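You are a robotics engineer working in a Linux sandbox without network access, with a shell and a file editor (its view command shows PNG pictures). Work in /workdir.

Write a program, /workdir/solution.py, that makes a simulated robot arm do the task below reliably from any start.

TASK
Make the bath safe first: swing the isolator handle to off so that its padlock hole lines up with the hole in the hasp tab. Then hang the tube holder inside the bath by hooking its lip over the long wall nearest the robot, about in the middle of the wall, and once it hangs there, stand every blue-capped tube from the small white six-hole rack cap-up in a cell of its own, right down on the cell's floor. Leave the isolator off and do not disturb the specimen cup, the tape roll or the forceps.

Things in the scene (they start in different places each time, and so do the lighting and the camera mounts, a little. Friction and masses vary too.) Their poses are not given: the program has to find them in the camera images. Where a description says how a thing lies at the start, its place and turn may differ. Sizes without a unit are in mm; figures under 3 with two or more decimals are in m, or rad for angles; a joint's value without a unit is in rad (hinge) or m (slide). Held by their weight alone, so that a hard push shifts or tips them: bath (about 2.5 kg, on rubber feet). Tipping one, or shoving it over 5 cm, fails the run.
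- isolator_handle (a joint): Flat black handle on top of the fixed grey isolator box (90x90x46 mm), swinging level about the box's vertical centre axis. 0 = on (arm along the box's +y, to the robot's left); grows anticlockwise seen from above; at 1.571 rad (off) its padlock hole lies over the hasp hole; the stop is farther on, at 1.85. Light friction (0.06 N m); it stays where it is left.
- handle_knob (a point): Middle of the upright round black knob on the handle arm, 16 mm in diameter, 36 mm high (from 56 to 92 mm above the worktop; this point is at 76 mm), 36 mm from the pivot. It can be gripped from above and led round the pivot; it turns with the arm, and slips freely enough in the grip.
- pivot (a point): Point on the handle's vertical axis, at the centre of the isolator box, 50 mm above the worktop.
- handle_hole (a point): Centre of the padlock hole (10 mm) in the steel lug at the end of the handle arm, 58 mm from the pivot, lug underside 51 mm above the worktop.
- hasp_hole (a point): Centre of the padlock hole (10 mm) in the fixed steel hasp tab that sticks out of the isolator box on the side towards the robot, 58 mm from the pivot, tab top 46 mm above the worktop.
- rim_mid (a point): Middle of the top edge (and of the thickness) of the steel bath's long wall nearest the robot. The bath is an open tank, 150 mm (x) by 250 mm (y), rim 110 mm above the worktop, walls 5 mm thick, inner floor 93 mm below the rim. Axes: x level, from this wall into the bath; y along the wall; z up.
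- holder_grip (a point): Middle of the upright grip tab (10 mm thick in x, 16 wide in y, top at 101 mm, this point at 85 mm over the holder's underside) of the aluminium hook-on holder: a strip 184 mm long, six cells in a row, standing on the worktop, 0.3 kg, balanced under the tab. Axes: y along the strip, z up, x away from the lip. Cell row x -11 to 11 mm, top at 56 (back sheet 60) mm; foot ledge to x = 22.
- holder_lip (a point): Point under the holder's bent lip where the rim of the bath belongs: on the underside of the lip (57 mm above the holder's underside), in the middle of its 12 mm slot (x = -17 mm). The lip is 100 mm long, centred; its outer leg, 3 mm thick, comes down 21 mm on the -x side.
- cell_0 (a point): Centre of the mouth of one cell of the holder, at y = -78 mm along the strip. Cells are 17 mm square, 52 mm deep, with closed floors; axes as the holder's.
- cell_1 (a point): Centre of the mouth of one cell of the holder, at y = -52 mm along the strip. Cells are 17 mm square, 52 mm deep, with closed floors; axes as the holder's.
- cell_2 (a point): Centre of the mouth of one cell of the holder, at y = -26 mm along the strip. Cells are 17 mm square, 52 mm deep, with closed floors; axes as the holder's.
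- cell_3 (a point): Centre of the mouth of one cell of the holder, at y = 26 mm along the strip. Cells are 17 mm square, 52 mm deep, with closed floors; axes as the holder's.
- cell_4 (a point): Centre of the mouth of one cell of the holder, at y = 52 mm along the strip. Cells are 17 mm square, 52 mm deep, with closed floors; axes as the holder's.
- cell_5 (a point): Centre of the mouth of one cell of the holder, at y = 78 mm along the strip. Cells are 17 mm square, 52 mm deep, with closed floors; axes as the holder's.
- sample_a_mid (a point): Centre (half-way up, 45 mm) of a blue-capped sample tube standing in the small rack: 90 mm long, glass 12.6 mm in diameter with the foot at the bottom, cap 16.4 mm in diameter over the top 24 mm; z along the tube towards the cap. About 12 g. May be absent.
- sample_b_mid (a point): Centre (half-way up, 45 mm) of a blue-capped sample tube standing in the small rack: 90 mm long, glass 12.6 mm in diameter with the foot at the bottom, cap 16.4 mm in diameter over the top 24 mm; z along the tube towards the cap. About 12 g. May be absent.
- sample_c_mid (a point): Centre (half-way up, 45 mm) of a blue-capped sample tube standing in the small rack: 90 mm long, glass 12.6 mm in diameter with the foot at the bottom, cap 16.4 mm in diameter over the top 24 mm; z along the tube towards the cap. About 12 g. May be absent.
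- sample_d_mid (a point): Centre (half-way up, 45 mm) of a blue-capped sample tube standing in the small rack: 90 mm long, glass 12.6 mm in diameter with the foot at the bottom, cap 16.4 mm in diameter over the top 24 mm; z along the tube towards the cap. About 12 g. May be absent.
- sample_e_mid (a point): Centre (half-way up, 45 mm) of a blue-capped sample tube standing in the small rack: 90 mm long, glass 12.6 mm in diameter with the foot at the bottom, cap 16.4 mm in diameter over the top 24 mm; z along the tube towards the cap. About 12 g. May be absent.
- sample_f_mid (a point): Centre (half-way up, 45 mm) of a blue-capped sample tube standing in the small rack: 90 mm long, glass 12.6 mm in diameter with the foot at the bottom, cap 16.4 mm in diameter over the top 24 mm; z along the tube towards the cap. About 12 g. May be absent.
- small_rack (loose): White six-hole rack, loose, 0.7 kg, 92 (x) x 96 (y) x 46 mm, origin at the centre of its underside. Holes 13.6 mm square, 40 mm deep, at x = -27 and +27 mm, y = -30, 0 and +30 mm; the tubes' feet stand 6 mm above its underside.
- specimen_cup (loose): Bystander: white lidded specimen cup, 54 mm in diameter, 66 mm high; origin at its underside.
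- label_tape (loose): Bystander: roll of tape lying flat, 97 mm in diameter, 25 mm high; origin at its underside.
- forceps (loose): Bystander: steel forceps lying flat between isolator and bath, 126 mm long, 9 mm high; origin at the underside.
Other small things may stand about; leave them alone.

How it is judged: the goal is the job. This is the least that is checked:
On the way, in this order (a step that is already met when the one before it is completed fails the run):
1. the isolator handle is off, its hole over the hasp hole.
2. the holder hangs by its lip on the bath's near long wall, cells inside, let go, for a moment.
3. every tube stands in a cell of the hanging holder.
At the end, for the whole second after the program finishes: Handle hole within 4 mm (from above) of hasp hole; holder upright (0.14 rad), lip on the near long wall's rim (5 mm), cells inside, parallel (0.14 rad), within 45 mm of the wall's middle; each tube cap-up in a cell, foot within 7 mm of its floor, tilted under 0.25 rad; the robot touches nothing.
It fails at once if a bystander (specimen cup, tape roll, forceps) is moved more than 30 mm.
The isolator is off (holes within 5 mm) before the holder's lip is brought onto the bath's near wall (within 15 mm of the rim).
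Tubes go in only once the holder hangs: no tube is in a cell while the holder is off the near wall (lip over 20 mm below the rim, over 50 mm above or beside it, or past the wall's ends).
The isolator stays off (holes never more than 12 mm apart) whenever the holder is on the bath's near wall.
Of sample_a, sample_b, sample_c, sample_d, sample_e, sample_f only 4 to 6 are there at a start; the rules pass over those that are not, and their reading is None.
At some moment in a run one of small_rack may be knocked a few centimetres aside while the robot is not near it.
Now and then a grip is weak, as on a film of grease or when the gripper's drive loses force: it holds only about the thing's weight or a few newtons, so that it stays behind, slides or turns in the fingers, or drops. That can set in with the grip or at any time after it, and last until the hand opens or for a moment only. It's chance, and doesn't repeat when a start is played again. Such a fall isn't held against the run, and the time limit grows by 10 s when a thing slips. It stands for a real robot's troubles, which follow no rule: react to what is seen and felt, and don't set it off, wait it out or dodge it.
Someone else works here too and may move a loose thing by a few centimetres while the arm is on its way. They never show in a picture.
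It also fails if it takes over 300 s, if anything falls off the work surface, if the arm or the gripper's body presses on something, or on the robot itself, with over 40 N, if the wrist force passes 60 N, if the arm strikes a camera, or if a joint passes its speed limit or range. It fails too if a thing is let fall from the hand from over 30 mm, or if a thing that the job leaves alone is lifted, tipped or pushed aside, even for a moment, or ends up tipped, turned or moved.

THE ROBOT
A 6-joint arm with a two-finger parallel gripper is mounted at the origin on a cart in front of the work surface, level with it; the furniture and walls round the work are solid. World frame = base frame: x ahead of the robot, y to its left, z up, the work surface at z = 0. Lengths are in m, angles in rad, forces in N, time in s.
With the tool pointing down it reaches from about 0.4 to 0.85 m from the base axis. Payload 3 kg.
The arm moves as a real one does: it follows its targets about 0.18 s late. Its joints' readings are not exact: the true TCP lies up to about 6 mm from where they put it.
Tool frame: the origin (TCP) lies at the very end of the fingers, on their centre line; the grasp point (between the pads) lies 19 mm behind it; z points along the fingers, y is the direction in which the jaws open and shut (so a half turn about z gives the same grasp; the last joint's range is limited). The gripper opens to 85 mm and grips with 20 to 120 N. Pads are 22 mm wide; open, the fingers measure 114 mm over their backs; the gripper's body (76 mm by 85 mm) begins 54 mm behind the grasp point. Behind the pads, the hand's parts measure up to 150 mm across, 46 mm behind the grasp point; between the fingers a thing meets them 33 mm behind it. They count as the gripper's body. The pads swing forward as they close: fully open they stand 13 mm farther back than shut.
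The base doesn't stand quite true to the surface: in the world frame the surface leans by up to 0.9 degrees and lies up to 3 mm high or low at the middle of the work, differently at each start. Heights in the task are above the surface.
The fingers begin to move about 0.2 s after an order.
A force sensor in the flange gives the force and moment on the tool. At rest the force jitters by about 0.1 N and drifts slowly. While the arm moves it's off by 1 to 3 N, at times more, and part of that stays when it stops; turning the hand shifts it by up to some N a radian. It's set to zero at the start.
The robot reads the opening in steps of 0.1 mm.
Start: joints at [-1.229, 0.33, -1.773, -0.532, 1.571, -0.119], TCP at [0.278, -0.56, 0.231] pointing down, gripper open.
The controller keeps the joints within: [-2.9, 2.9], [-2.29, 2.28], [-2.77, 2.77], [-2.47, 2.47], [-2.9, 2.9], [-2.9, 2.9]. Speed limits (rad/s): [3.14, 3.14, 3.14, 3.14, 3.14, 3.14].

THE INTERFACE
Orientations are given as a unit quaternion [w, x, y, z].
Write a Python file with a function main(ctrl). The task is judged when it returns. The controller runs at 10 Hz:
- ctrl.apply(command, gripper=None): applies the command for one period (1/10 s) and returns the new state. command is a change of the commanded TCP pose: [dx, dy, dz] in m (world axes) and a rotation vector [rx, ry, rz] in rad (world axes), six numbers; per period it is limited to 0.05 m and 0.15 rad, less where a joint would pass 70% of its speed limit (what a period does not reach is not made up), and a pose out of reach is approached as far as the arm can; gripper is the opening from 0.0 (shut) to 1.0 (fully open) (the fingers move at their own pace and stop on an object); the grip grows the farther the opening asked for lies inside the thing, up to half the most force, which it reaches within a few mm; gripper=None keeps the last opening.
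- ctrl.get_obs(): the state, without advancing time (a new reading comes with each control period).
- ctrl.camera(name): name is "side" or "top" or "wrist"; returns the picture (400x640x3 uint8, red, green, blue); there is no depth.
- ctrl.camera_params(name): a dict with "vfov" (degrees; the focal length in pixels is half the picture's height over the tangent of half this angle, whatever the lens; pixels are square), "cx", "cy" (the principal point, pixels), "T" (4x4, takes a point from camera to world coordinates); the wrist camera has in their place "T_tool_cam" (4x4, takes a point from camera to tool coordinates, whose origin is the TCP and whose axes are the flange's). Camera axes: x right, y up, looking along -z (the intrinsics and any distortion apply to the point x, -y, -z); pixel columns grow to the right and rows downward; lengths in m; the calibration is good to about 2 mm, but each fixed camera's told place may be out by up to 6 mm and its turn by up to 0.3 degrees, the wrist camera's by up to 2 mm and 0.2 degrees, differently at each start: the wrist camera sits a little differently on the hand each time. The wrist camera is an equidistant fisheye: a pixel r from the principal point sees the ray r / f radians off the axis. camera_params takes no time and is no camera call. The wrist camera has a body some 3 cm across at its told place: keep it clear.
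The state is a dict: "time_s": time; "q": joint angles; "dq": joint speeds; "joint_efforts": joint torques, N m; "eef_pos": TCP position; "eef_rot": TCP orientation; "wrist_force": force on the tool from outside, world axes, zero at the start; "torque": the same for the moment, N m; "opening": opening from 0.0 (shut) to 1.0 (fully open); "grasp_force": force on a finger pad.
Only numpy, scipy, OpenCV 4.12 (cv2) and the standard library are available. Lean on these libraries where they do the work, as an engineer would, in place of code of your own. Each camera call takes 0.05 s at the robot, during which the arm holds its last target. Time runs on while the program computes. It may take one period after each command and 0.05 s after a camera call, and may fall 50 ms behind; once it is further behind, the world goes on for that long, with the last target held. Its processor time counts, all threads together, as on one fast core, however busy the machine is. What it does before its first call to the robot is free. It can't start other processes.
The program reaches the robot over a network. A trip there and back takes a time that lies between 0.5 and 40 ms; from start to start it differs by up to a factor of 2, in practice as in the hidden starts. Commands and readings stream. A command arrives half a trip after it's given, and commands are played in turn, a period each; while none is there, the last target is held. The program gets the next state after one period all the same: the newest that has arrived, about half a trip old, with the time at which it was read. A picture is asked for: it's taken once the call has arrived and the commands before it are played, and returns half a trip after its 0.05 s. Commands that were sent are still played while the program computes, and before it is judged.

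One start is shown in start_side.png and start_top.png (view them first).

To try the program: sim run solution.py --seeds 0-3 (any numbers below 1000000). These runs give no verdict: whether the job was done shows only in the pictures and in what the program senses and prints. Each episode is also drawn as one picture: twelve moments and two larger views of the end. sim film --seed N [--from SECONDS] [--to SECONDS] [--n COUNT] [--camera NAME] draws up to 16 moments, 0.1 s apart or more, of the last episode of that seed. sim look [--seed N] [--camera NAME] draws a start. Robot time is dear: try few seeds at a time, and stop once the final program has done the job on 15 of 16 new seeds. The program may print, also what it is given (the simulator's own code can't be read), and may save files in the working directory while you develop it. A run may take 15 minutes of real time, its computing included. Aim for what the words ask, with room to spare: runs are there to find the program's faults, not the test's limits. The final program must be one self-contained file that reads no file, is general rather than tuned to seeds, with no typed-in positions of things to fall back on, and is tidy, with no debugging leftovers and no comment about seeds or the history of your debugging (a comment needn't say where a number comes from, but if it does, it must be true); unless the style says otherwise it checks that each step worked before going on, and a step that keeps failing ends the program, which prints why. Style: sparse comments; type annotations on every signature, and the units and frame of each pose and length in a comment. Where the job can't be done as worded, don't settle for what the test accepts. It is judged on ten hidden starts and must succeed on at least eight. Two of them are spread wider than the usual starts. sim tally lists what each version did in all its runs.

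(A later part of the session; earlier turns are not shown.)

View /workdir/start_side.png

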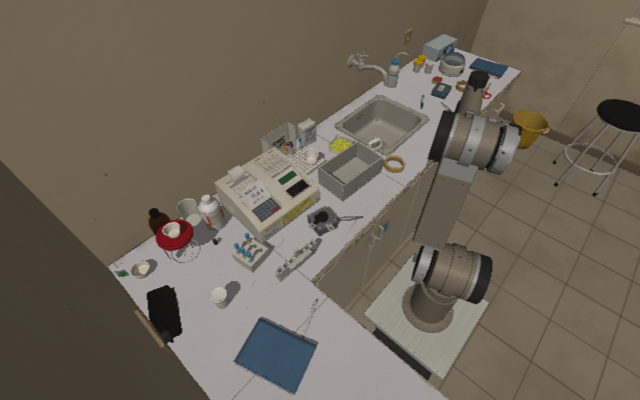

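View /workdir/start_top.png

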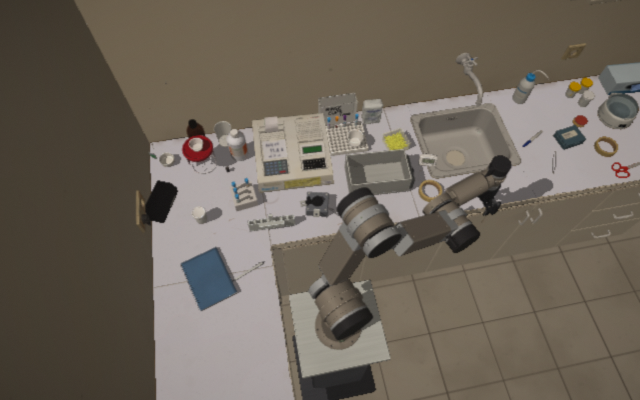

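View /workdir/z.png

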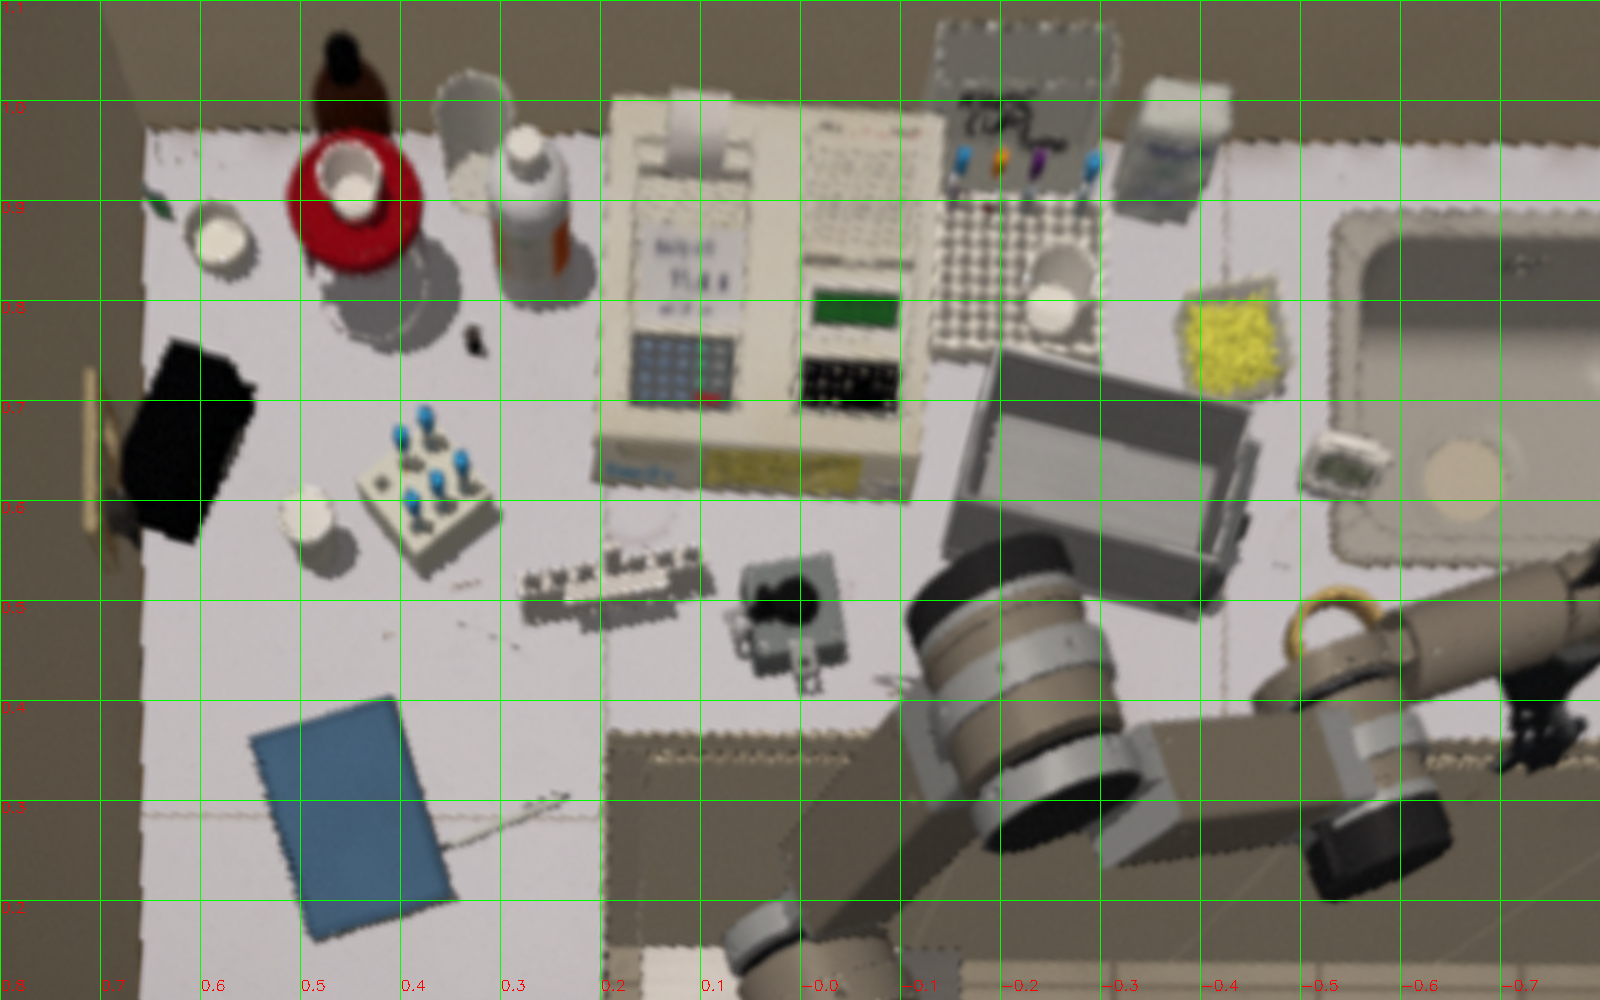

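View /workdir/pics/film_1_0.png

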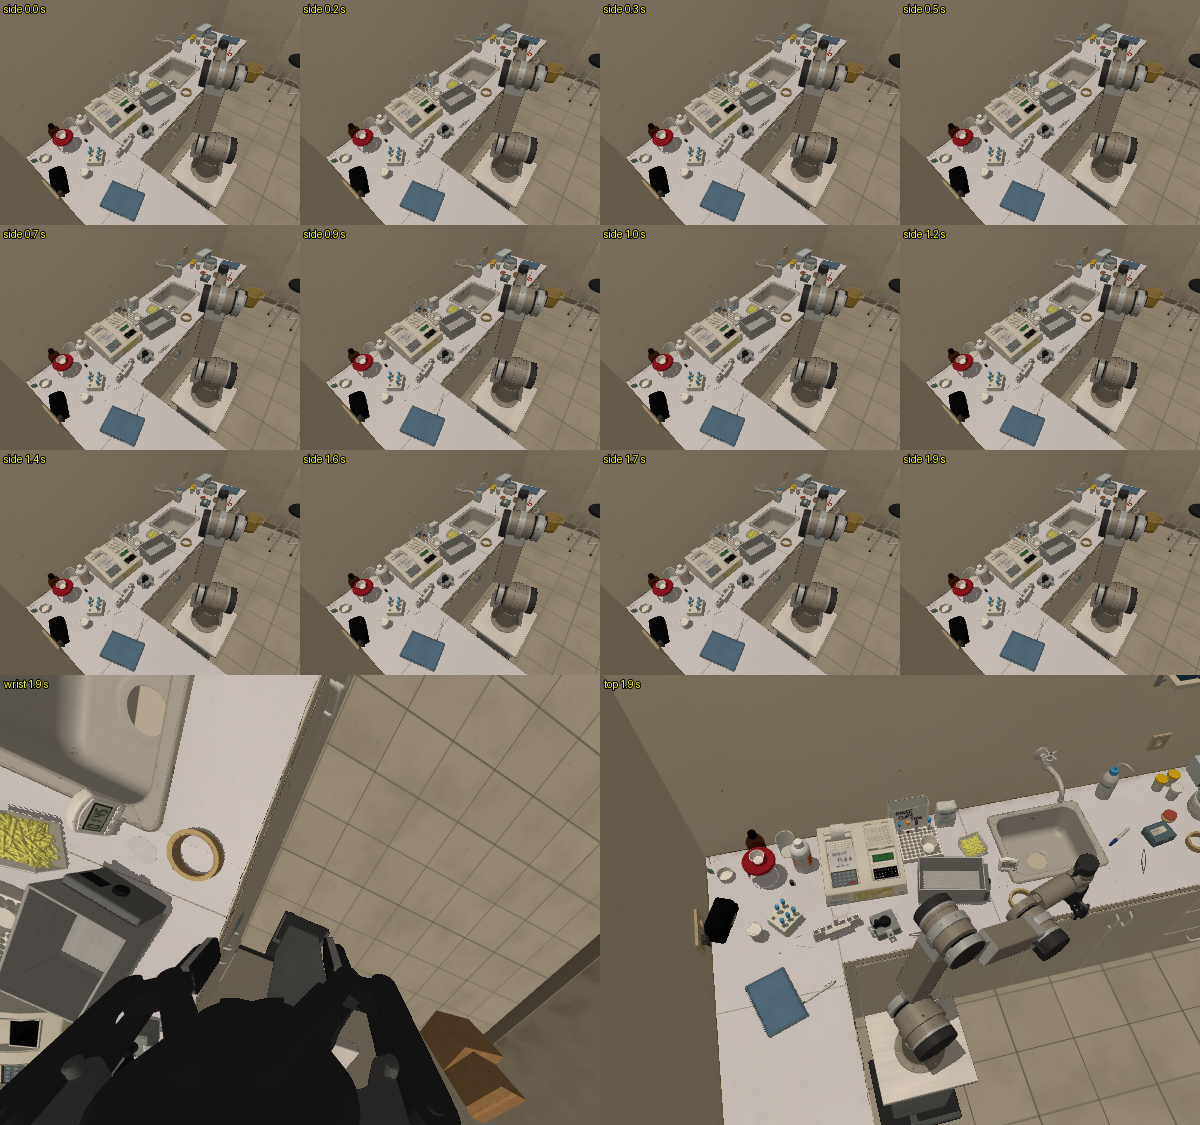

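```bash
cd /workdir && cat > dev/p1.py <<'E'
import numpy as np, cv2, pickle, os, time
from scipy.spatial.transform import Rotation as R
def rot(q): return R.from_quat([q[1],q[2],q[3],q[0]])
def down(yaw,pitch=0): return R.from_euler('z',yaw)*R.from_euler('y',pitch)*R.from_euler('x',np.pi)
def main(ctrl):
    np.set_printoptions(precision=4,suppress=True)
    o=ctrl.get_obs(); st=dict(p=o['eef_pos'].copy(),r=rot(o['eef_rot'])); out=[]; log=[]
    par={n:ctrl.camera_params(n) for n in ('side','top','wrist')}
    def move(p,r,g=None,v=0.3):
        p=np.array(p,float);d=p-st['p'];w=(r*st['r'].inv()).as_rotvec()
        n=int(max(np.linalg.norm(d)/v*15,np.linalg.norm(w)/1.2*15,4))+1
        s=np.linspace(0,1,n+1);s=s*s*(3-2*s)
        for ds in np.diff(s):
            log.append(ctrl.apply(np.r_[d*ds,w*ds],g))
        st['p']=p;st['r']=r
        for i in range(8): log.append(ctrl.apply(np.zeros(6),g))
        o=log[-1]
        print(o['time_s'],[np.round((l['eef_pos']-p)*1000,1) for l in log[-8::2]],(rot(o['eef_rot'])*r.inv()).as_rotvec(),o['wrist_force'],o['q'])
    def snap(name,cam='wrist'):
        im=ctrl.camera(cam); out.append(dict(name=name,cam=cam,im=im,obs=ctrl.get_obs()))
    snap('top','top');snap('side','side')
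    for y in (-0.3,0,0.3):
        move([0.58,y,0.32],down(0)); snap('s%.1f'%y)
    snap('top2','top');snap('side2','side')
    for nm,p in (('rack',(0.59,0.37)),('holder',(0.5,0.18)),('iso',(0.48,0.0))):
        for yaw in (np.pi/2,0,-np.pi/2):
            move([p[0],p[1],0.17],down(yaw)); snap(nm+'%.1f'%yaw)
        move([p[0],p[1],0.17],down(0))
        move([p[0],p[1],0.125],down(0)); snap(nm+'low')
        move([p[0],p[1],0.22],down(0))
    for yaw in (np.pi/2,0,-np.pi/2):
        move([0.54,-0.27,0.22],down(yaw)); snap('bath%.1f'%yaw)
    for g in (0.5,0.2,0.0):
        move([0.54,-0.27,0.22],down(yaw),g); snap('g%.1f'%g); print(log[-1]['opening'],log[-1]['grasp_force'])
    pickle.dump(dict(par=par,out=out,log=log),open('data/p1_%d.pkl'%time.time(),'wb'))
E
time sim run dev/p1.py --seeds 0; ls data
```

```text
seed 0: ran (64.7 s)
  peaks (forces smoothed over 0.04 s; joint_speed as a share of its limit): {'wrist_N': 1.68, 'joint_speed': 0.47}; upsets: ['small_rack knocked at 51.6 s']
  printed:
    3.0417 [array([-4.8, -3.7, -0.5]), array([-0.9, -0.8,  0.3]), array([-0.2, -0.4,  0.5]), array([-0.1, -0.4,  0.5])] [-0.0006 -0.0008 -0.0001] [-6.0699 -2.3248 -0.2994] [-0.5917  0.3099 -1.4948 -0.2349  1.5708 -0.5916]
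    5.525 [array([ 0.1, -7.2,  0.5]), array([ 0. , -1.3,  0.5]), array([ 0. , -0.4,  0.5]), array([ 0. , -0.3,  0.5])] [-0.0001 -0.0011 -0.0002] [-5.8555 -2.9103 -0.1171] [-0.1288  0.1127 -1.7412 -0.2842  1.5708 -0.1286]
    8.0083 [array([-0.3, -7.4,  1.5]), array([-0. , -1.2,  0.8]), array([ 0. , -0.3,  0.7]), array([ 0. , -0.2,  0.6])] [ 0.0004 -0.0011 -0.0002] [-5.47   -2.4009  0.0205] [ 0.3632  0.3093 -1.4955 -0.2352  1.5708  0.3634]
    11.0417 [array([ 1.4, -0.8,  5.3]), array([ 0.7, -0.3,  1.9]), array([ 0.4, -0.4,  1. ]), array([ 0.2, -0.4,  0.7])] [ 0.0003 -0.0006 -0.0002] [ -4.5251 -10.0355   0.4874] [ 0.4527  0.5895 -1.5859 -0.6052  1.5708 -1.1178]
    13.925 [array([ 0. , -0.2,  0.6]), array([ 0. , -0.2,  0.6]), array([-0.2,  0.3,  0.5]), array([-0.4,  0.5,  0.5])] [ 0.0016 -0.0005  0.0006] [-5.5446 -2.5015  0.4436] [ 0.4538  0.5895 -1.5867 -0.6065  1.5721  0.4532]
    16.8083 [array([-0.2,  0.2,  0.6]), array([-0.1, -0. ,  0.5]), array([-0.4, -0.2,  0.1]), array([-0.8, -0.4, -0.8])] [-0.0025  0.002   0.0004] [ 2.1538 -0.5426 -0.0245] [ 0.4538  0.5904 -1.5867 -0.6033  1.5694  2.0243]
    19.6917 [array([-0.2, -0.1,  0.1]), array([-0.2, -0.1,  0.1]), array([-0.2, -0.1,  0.1]), array([-0. , -0. ,  0.3])] [-0.0009 -0.0014  0.0004] [-5.6088 -2.017  -0.0039] [ 0.4539  0.5904 -1.5847 -0.6051  1.5694  0.4535]
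    20.9917 [array([0.1, 0. , 8.3]), array([-0. ,  0. ,  1.8]), array([-0. , -0. ,  0.8]), array([-0.1, -0. ,  0.6])] [-0.0008 -0.0016  0.0005] [-5.5406 -2.0172  0.3255] [ 0.4538  0.6661 -1.6256 -0.722   1.5694  0.4533]
    22.3667 [array([ -1.5,  -0.4, -23. ]), array([-1.2, -0.3, -6.5]), array([-0.6, -0. , -1.5]), array([-0.4,  0.1, -0.1])] [ 0.0001 -0.0006 -0.0002] [-5.7382 -1.2948 -0.3717] [ 0.4532  0.5191 -1.5225 -0.4713  1.5706  0.4533]
    25.1667 [array([2.9, 2.7, 2.8]), array([1. , 0. , 1.4]), array([ 0.3, -0.1,  0.8]), array([ 0.1, -0.2,  0.6])] [ 0.0012 -0.0001 -0.0001] [-4.4448 -9.6638 -0.1094] [ 0.2046  0.2233 -2.1712 -0.8241  1.5719 -1.3662]
    28.0417 [array([ 0.1, -0.2,  0.6]), array([ 0.1, -0.2,  0.6]), array([ 0.1, -0.2,  0.6]), array([ 0.1, -0.2,  0.6])] [ 0.0014 -0.001  -0.0006] [-5.4938 -1.772   0.3126] [ 0.2046  0.2234 -2.1721 -0.826   1.5719  0.2051]
    30.925 [array([ 0.2, -0.5,  0.6]), array([ 0.2, -0.8,  0.6]), array([ 0.2, -0.8,  0.6]), array([-0.2, -0.9,  0.2])] [-0.0016  0.0006 -0.0011] [ 2.6883 -0.7851  0.4553] [ 0.2045  0.2233 -2.1721 -0.8237  1.5694  1.7764]
    33.8083 [array([-0.4, -0.9, -0.1]), array([-0.4, -0.9, -0.1]), array([-0.4, -0.9, -0.1]), array([-0.4, -0.9, -0.1])] [-0.0014 -0.0002 -0.0009] [-4.8188 -1.8966  0.5594] [ 0.2045  0.2233 -2.1721 -0.8246  1.5694  0.2054]
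    35.1083 [array([ 3.2,  0.5, 12.4]), array([1.3, 0.1, 3.5]), array([ 0.5, -0. ,  1.4]), array([0.1, 0.2, 0.8])] [ 0.0001 -0.0015  0.0005] [-5.0893 -1.9543  0.1235] [ 0.2058  0.3445 -2.2202 -0.9953  1.5706  0.2053]
    36.4917 [array([ -1.6,  -0.2, -22.2]), array([-1.6, -0.2, -6.7]), array([-0.7, -0. , -1.6]), array([-0.3,  0.1, -0.1])] [-0.     -0.0007  0.0005] [-6.0788 -2.1592 -0.701 ] [ 0.2058  0.1146 -2.0965 -0.641   1.5706  0.2053]
    39.2917 [array([3.1, 3.9, 7.4]), array([1.5, 1. , 3.6]), array([0.5, 0. , 1.5]), array([ 0.2, -0.2,  0.8])] [ 0.0011 -0.0003 -0.0001] [-4.5872 -9.6472  0.291 ] [-0.1562  0.1002 -2.3278 -0.8573  1.5719 -1.7269]
    42.1667 [array([ 0.1, -0.3,  0.6]), array([ 0.1, -0.3,  0.6]), array([ 0.1, -0.2,  0.6]), array([ 0.1, -0.3,  0.6])] [ 0.001  -0.0014 -0.0005] [-5.4586 -1.7779  0.2873] [-0.1562  0.1006 -2.3292 -0.8602  1.572  -0.1558]
    45.0417 [array([ 0.1, -0.3,  0.6]), array([ 0. , -0.6,  0.6]), array([ 0. , -0.7,  0.6]), array([ 0. , -0.7,  0.6])] [-0.0013 -0.001  -0.0012] [ 2.5346 -0.6708 -0.0271] [-0.1563  0.1006 -2.3292 -0.8602  1.5697  1.4158]
    47.925 [array([-0.4, -0.7,  0.1]), array([-0.4, -0.7,  0.1]), array([-0.4, -0.7,  0.1]), array([-0.4, -0.7,  0.1])] [-0.001   0.001  -0.0008] [-5.4039 -2.0647  0.0772] [-0.1563  0.1006 -2.3292 -0.8582  1.5696 -0.1555]
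    49.225 [array([ 1.7, -1.1,  9.3]), array([ 0.8, -0.4,  2.2]), array([ 0.3, -0.3,  1. ]), array([0.2, 0. , 0.7])] [-0.0001 -0.0013  0.0005] [-5.6309 -1.8208  0.6464] [-0.1551  0.2447 -2.3845 -1.0598  1.5709 -0.1556]
    50.6083 [array([ -1.3,   0.3, -21.9]), array([-1.6,  0.3, -6.7]), array([-0.6,  0.2, -1.6]), array([-0.2,  0.1, -0.1])] [ 0.     -0.0007  0.0005] [-5.9529 -1.7625 -0.4967] [-0.1551 -0.0243 -2.2445 -0.6501  1.5709 -0.1556]
    53.4083 [array([0.5, 6.3, 5.6]), array([0.7, 1.7, 3. ]), array([0.3, 0.3, 1.3]), array([ 0.1, -0.1,  0.8])] [ 0.0013 -0.0005 -0.    ] [-4.4286 -9.3849  0.5305] [-0.5875  0.2946 -1.8625 -0.5859  1.5722 -2.1582]
    56.2917 [array([ 0.1, -0.2,  0.6]), array([ 0.1, -0.2,  0.6]), array([ 0.1, -0.2,  0.6]), array([ 0.1, -0.2,  0.6])] [ 0.0003 -0.002  -0.0002] [-5.9077 -1.8687 -0.2799] [-0.5876  0.2948 -1.8624 -0.588   1.5722 -0.5874]
    59.1667 [array([ 0.7, -0.6,  1.3]), array([ 0.5, -0.9,  1.3]), array([ 0.4, -1. ,  1.3]), array([-0.1, -0.7,  0.6])] [-0.0015 -0.0005 -0.0009] [ 2.5622 -0.7771 -0.0392] [-0.5876  0.2948 -1.8638 -0.589   1.5698  0.9841]
    60.5417 [array([-0.1, -0.8,  0.6]), array([-0.1, -0.8,  0.6]), array([-0.1, -0.8,  0.6]), array([-0.1, -0.8,  0.7])] [-0.0016 -0.0005 -0.0009] [ 2.227  -0.5278  0.3227] [-0.5876  0.2948 -1.8638 -0.589   1.5697  0.9841]
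    0.5001873536299766 0.0
    61.925 [array([-0.1, -0.8,  0.6]), array([-0.1, -0.8,  0.6]), array([-0.1, -0.8,  0.6]), array([-0.1, -0.8,  0.6])] [-0.0016 -0.0005 -0.0009] [ 2.347  -0.7278  0.182 ] [-0.5876  0.2948 -1.8638 -0.589   1.5697  0.9841]
    0.20035128805620608 0.0
    63.3083 [array([-0.1, -0.8,  0.6]), array([-0.1, -0.8,  0.6]), array([-0.1, -0.8,  0.7]), array([-0.1, -0.8,  0.6])] [-0.0016 -0.0005 -0.0009] [ 2.3821 -0.7868 -0.2494] [-0.5876  0.2948 -1.8638 -0.589   1.5698  0.9841]
    0.0 0.0
seed 0 drawn, picture: /workdir/pics/film_2_0.png
1 run
p1_1799224359.pkl
t.png

real	4m5.358s
user	0m0.097s
sys	0m0.022s
```

```bash
cd /workdir && python3 -c "
import cv2,pickle,glob,numpy as np
D=pickle.load(open(glob.glob('data/p1_*')[0],'rb'))
o=[x for x in D['out'] if x['cam']=='wrist']
print([x['name'] for x in o])
for x in o: cv2.imwrite('data/%s.png'%x['name'],x['im'][...,::-1])
ims=[x['im'][...,::-1] for x in o]
ims+= [ims[0]*0]*3
cv2.imwrite('z.png',cv2.vconcat([cv2.hconcat(ims[i:i+3]) for i in range(0,12,3)]))
cv2.imwrite('z2.png',cv2.vconcat([cv2.hconcat(ims[i:i+3]) for i in range(12,21,3)]))"
```

View /workdir/z.png

View /workdir/z2.png

```text
['s-0.3', 's0.0', 's0.3', 'rack1.6', 'rack0.0', 'rack-1.6', 'racklow', 'holder1.6', 'holder0.0', 'holder-1.6', 'holderlow', 'iso1.6', 'iso0.0', 'iso-1.6', 'isolow', 'bath1.6', 'bath0.0', 'bath-1.6', 'g0.5', 'g0.2', 'g0.0']
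```

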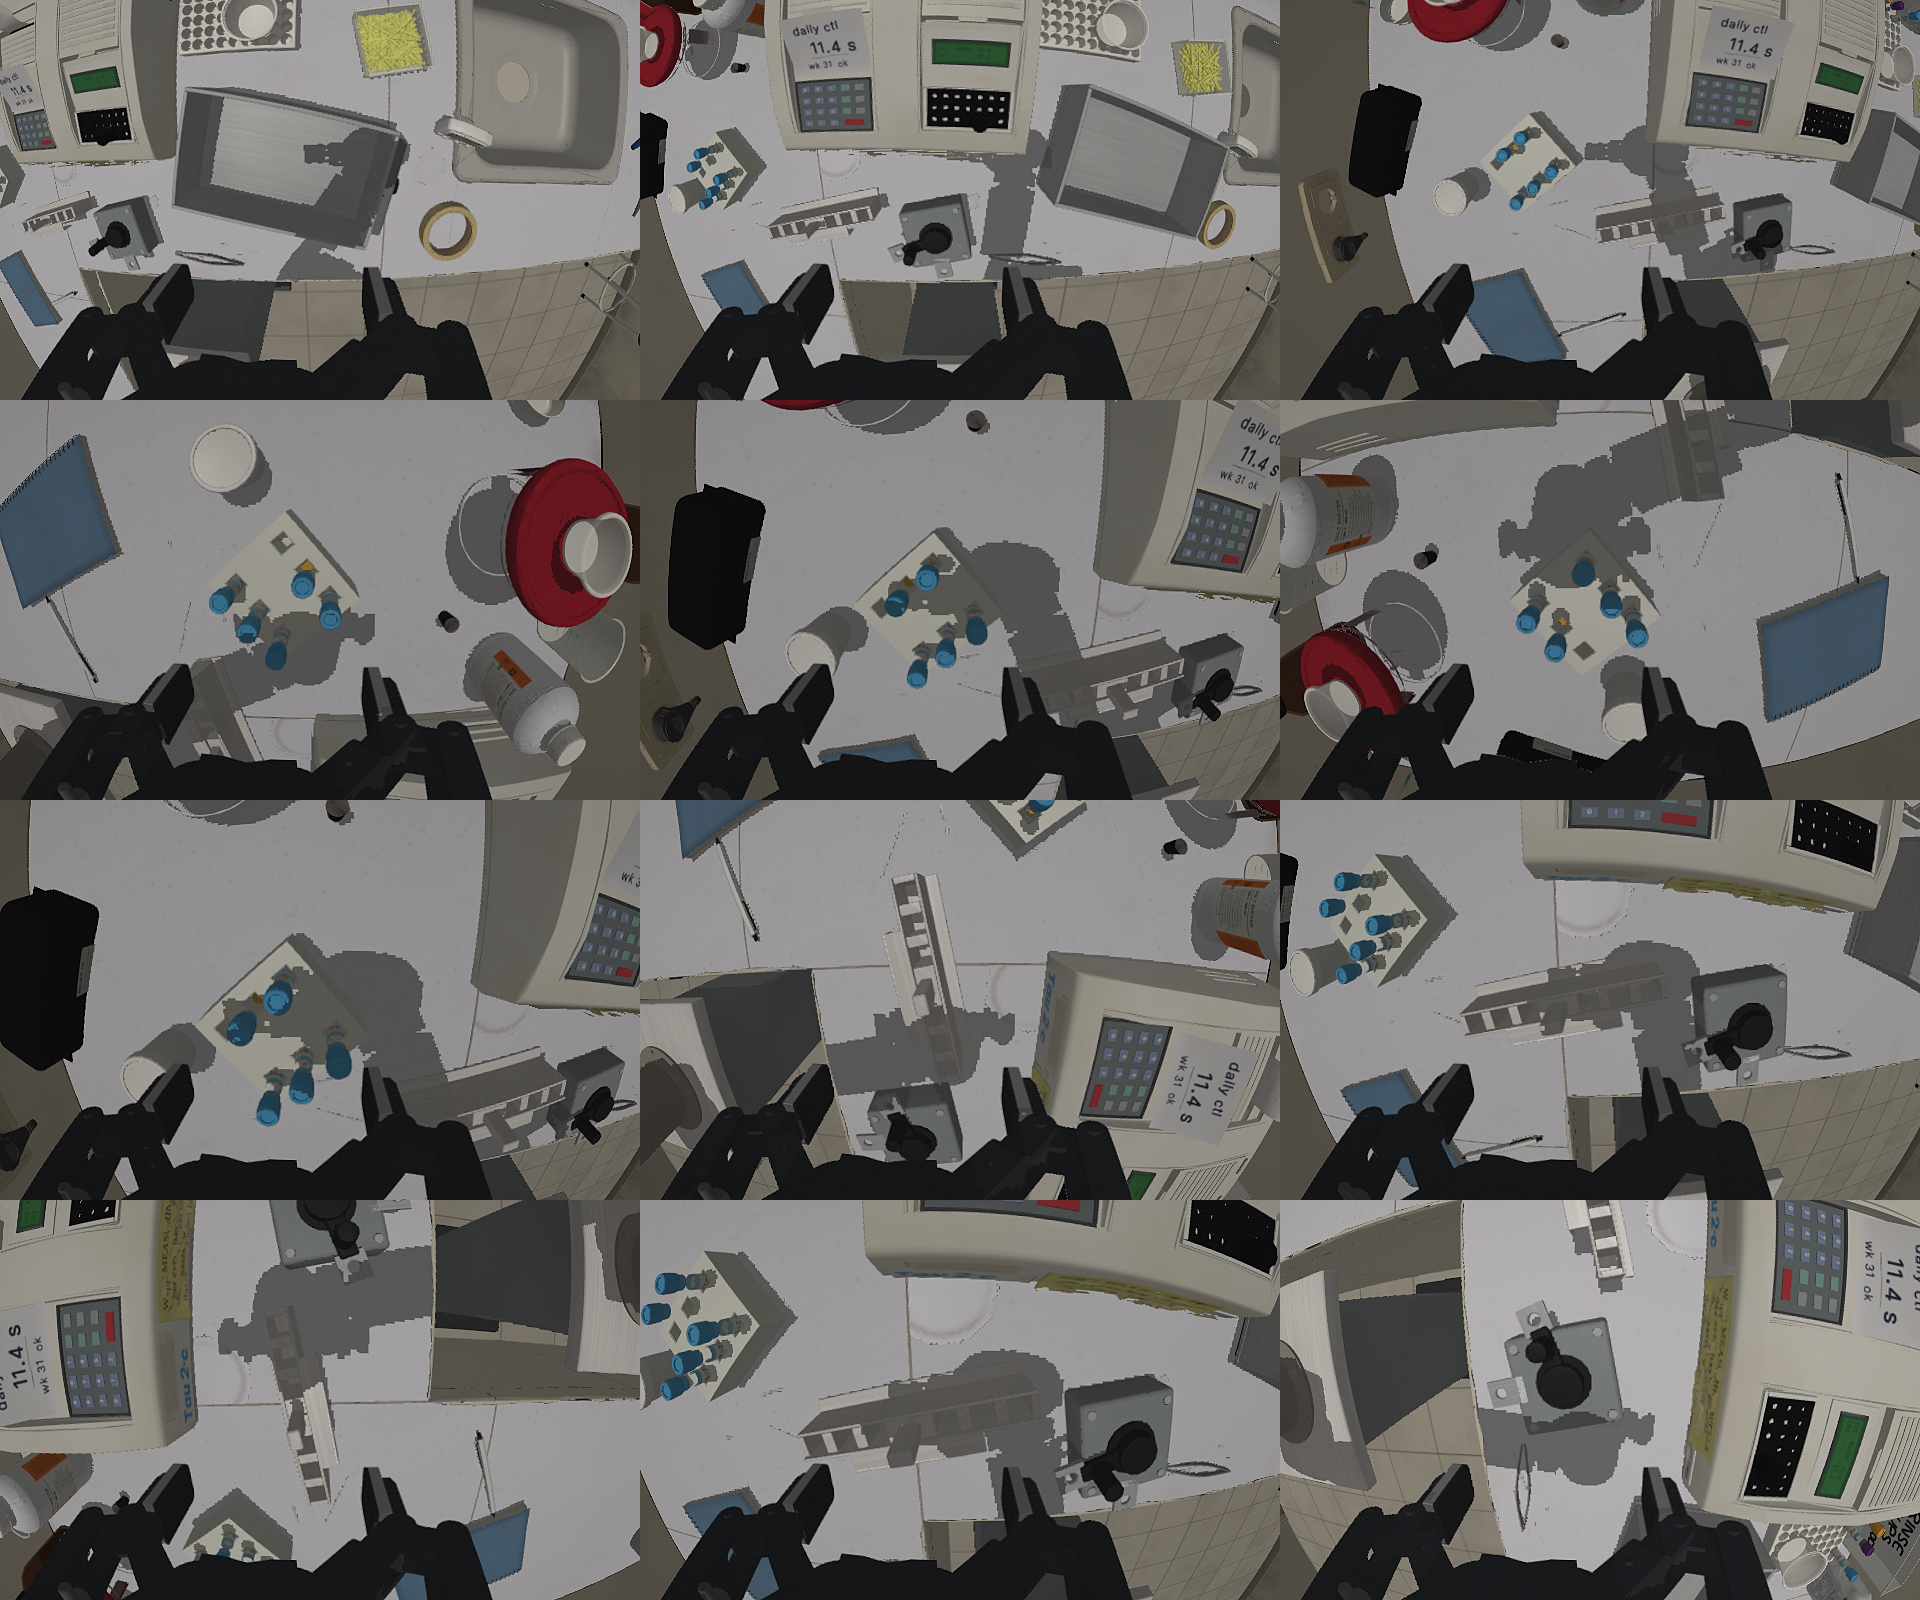

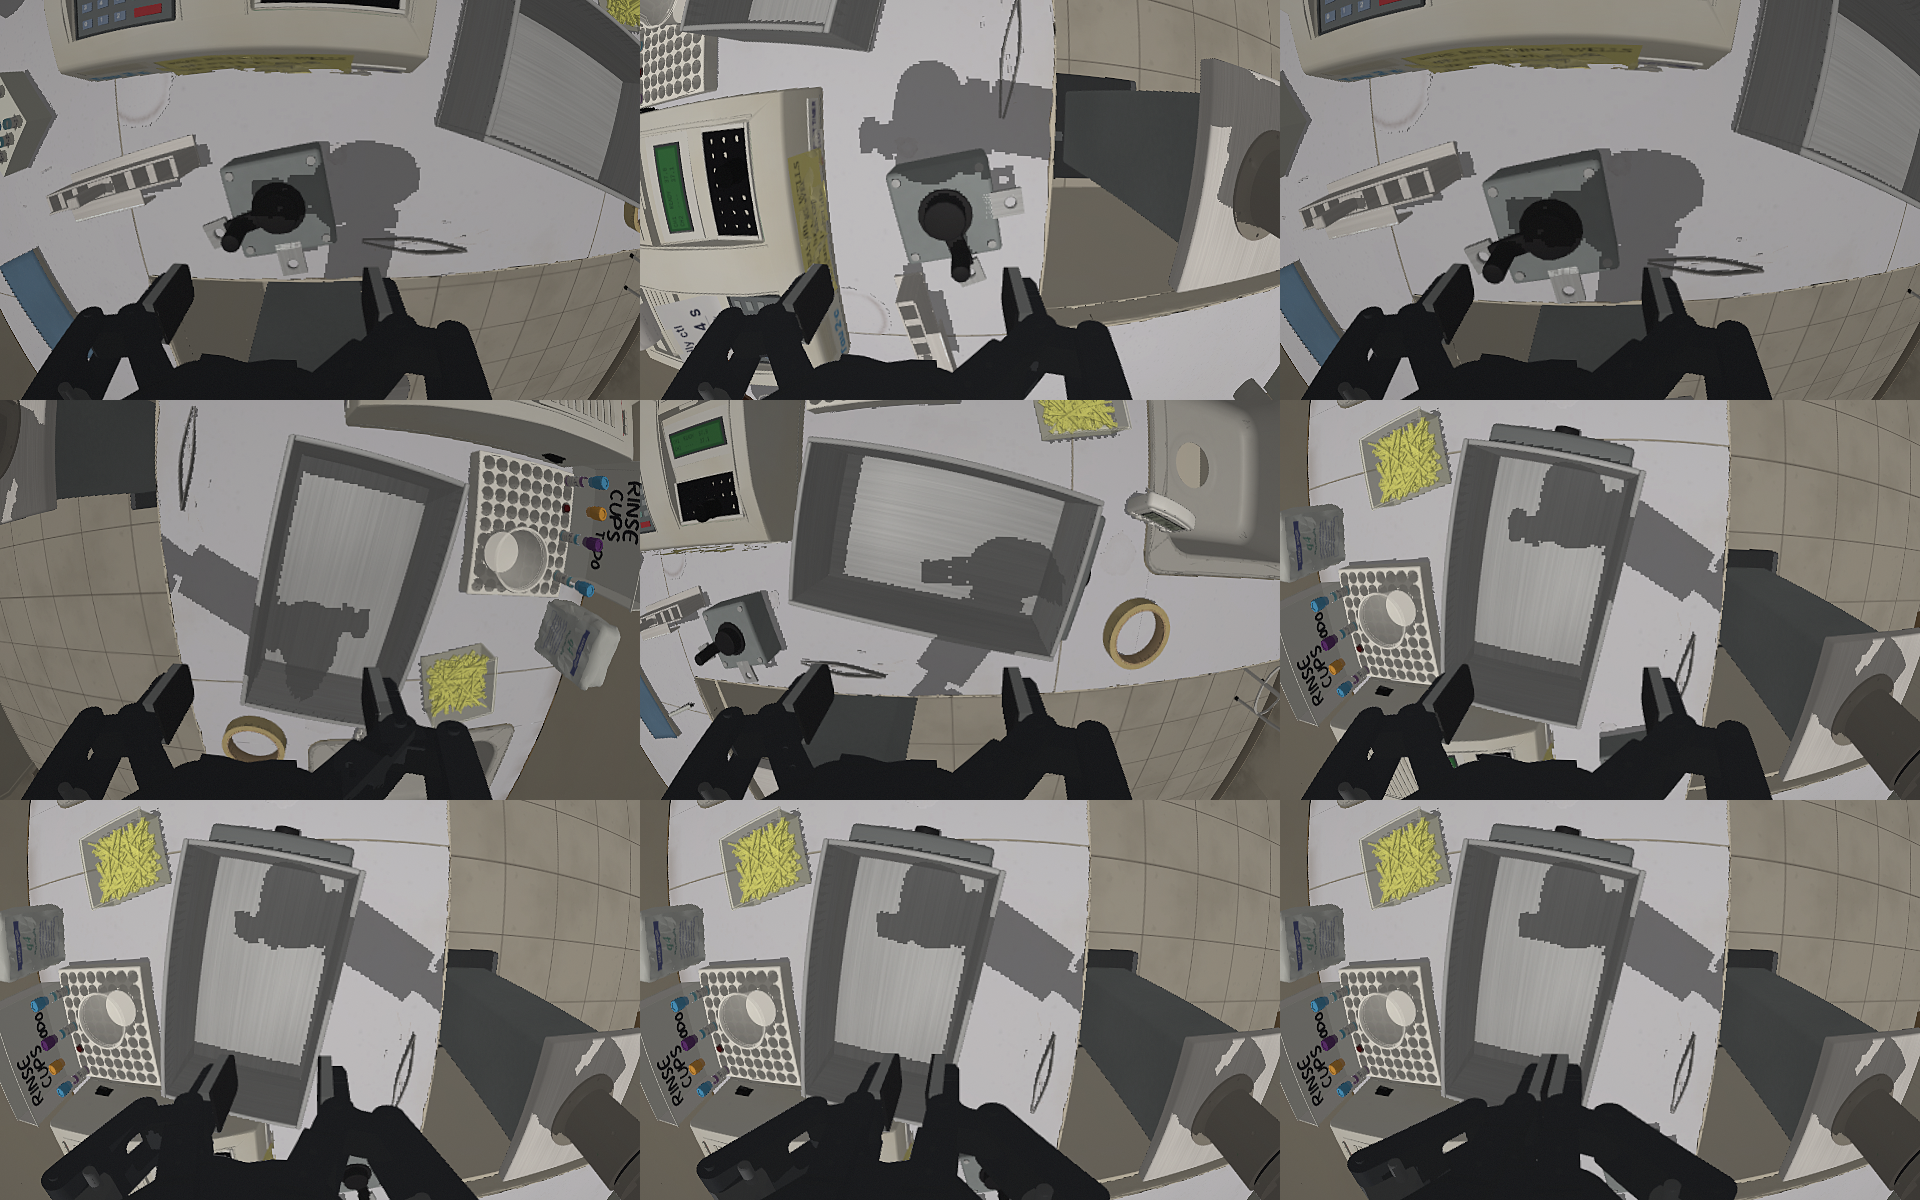

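```bash
cd /workdir && python3 -c "
import cv2,numpy as np
def c(n,x,y,w=200,h=200,s=4,g=1.4):
    return cv2.convertScaleAbs(cv2.resize(cv2.imread('data/%s.png'%n)[y:y+h,x:x+w],None,fx=s,fy=s,interpolation=cv2.INTER_CUBIC),alpha=g)
cv2.imwrite('z.png',cv2.vconcat([cv2.hconcat([c('holder1.6',190,60,200,230),c('holder-1.6',200,90,200,230)]),c('holderlow',140,130,400,160)]))
cv2.imwrite('z2.png',cv2.vconcat([cv2.hconcat([c('iso1.6',190,80),c('iso-1.6',210,120)]),cv2.hconcat([c('racklow',180,130),c('rack1.6',180,90)])]))
"
```

View /workdir/z.png

View /workdir/z2.png

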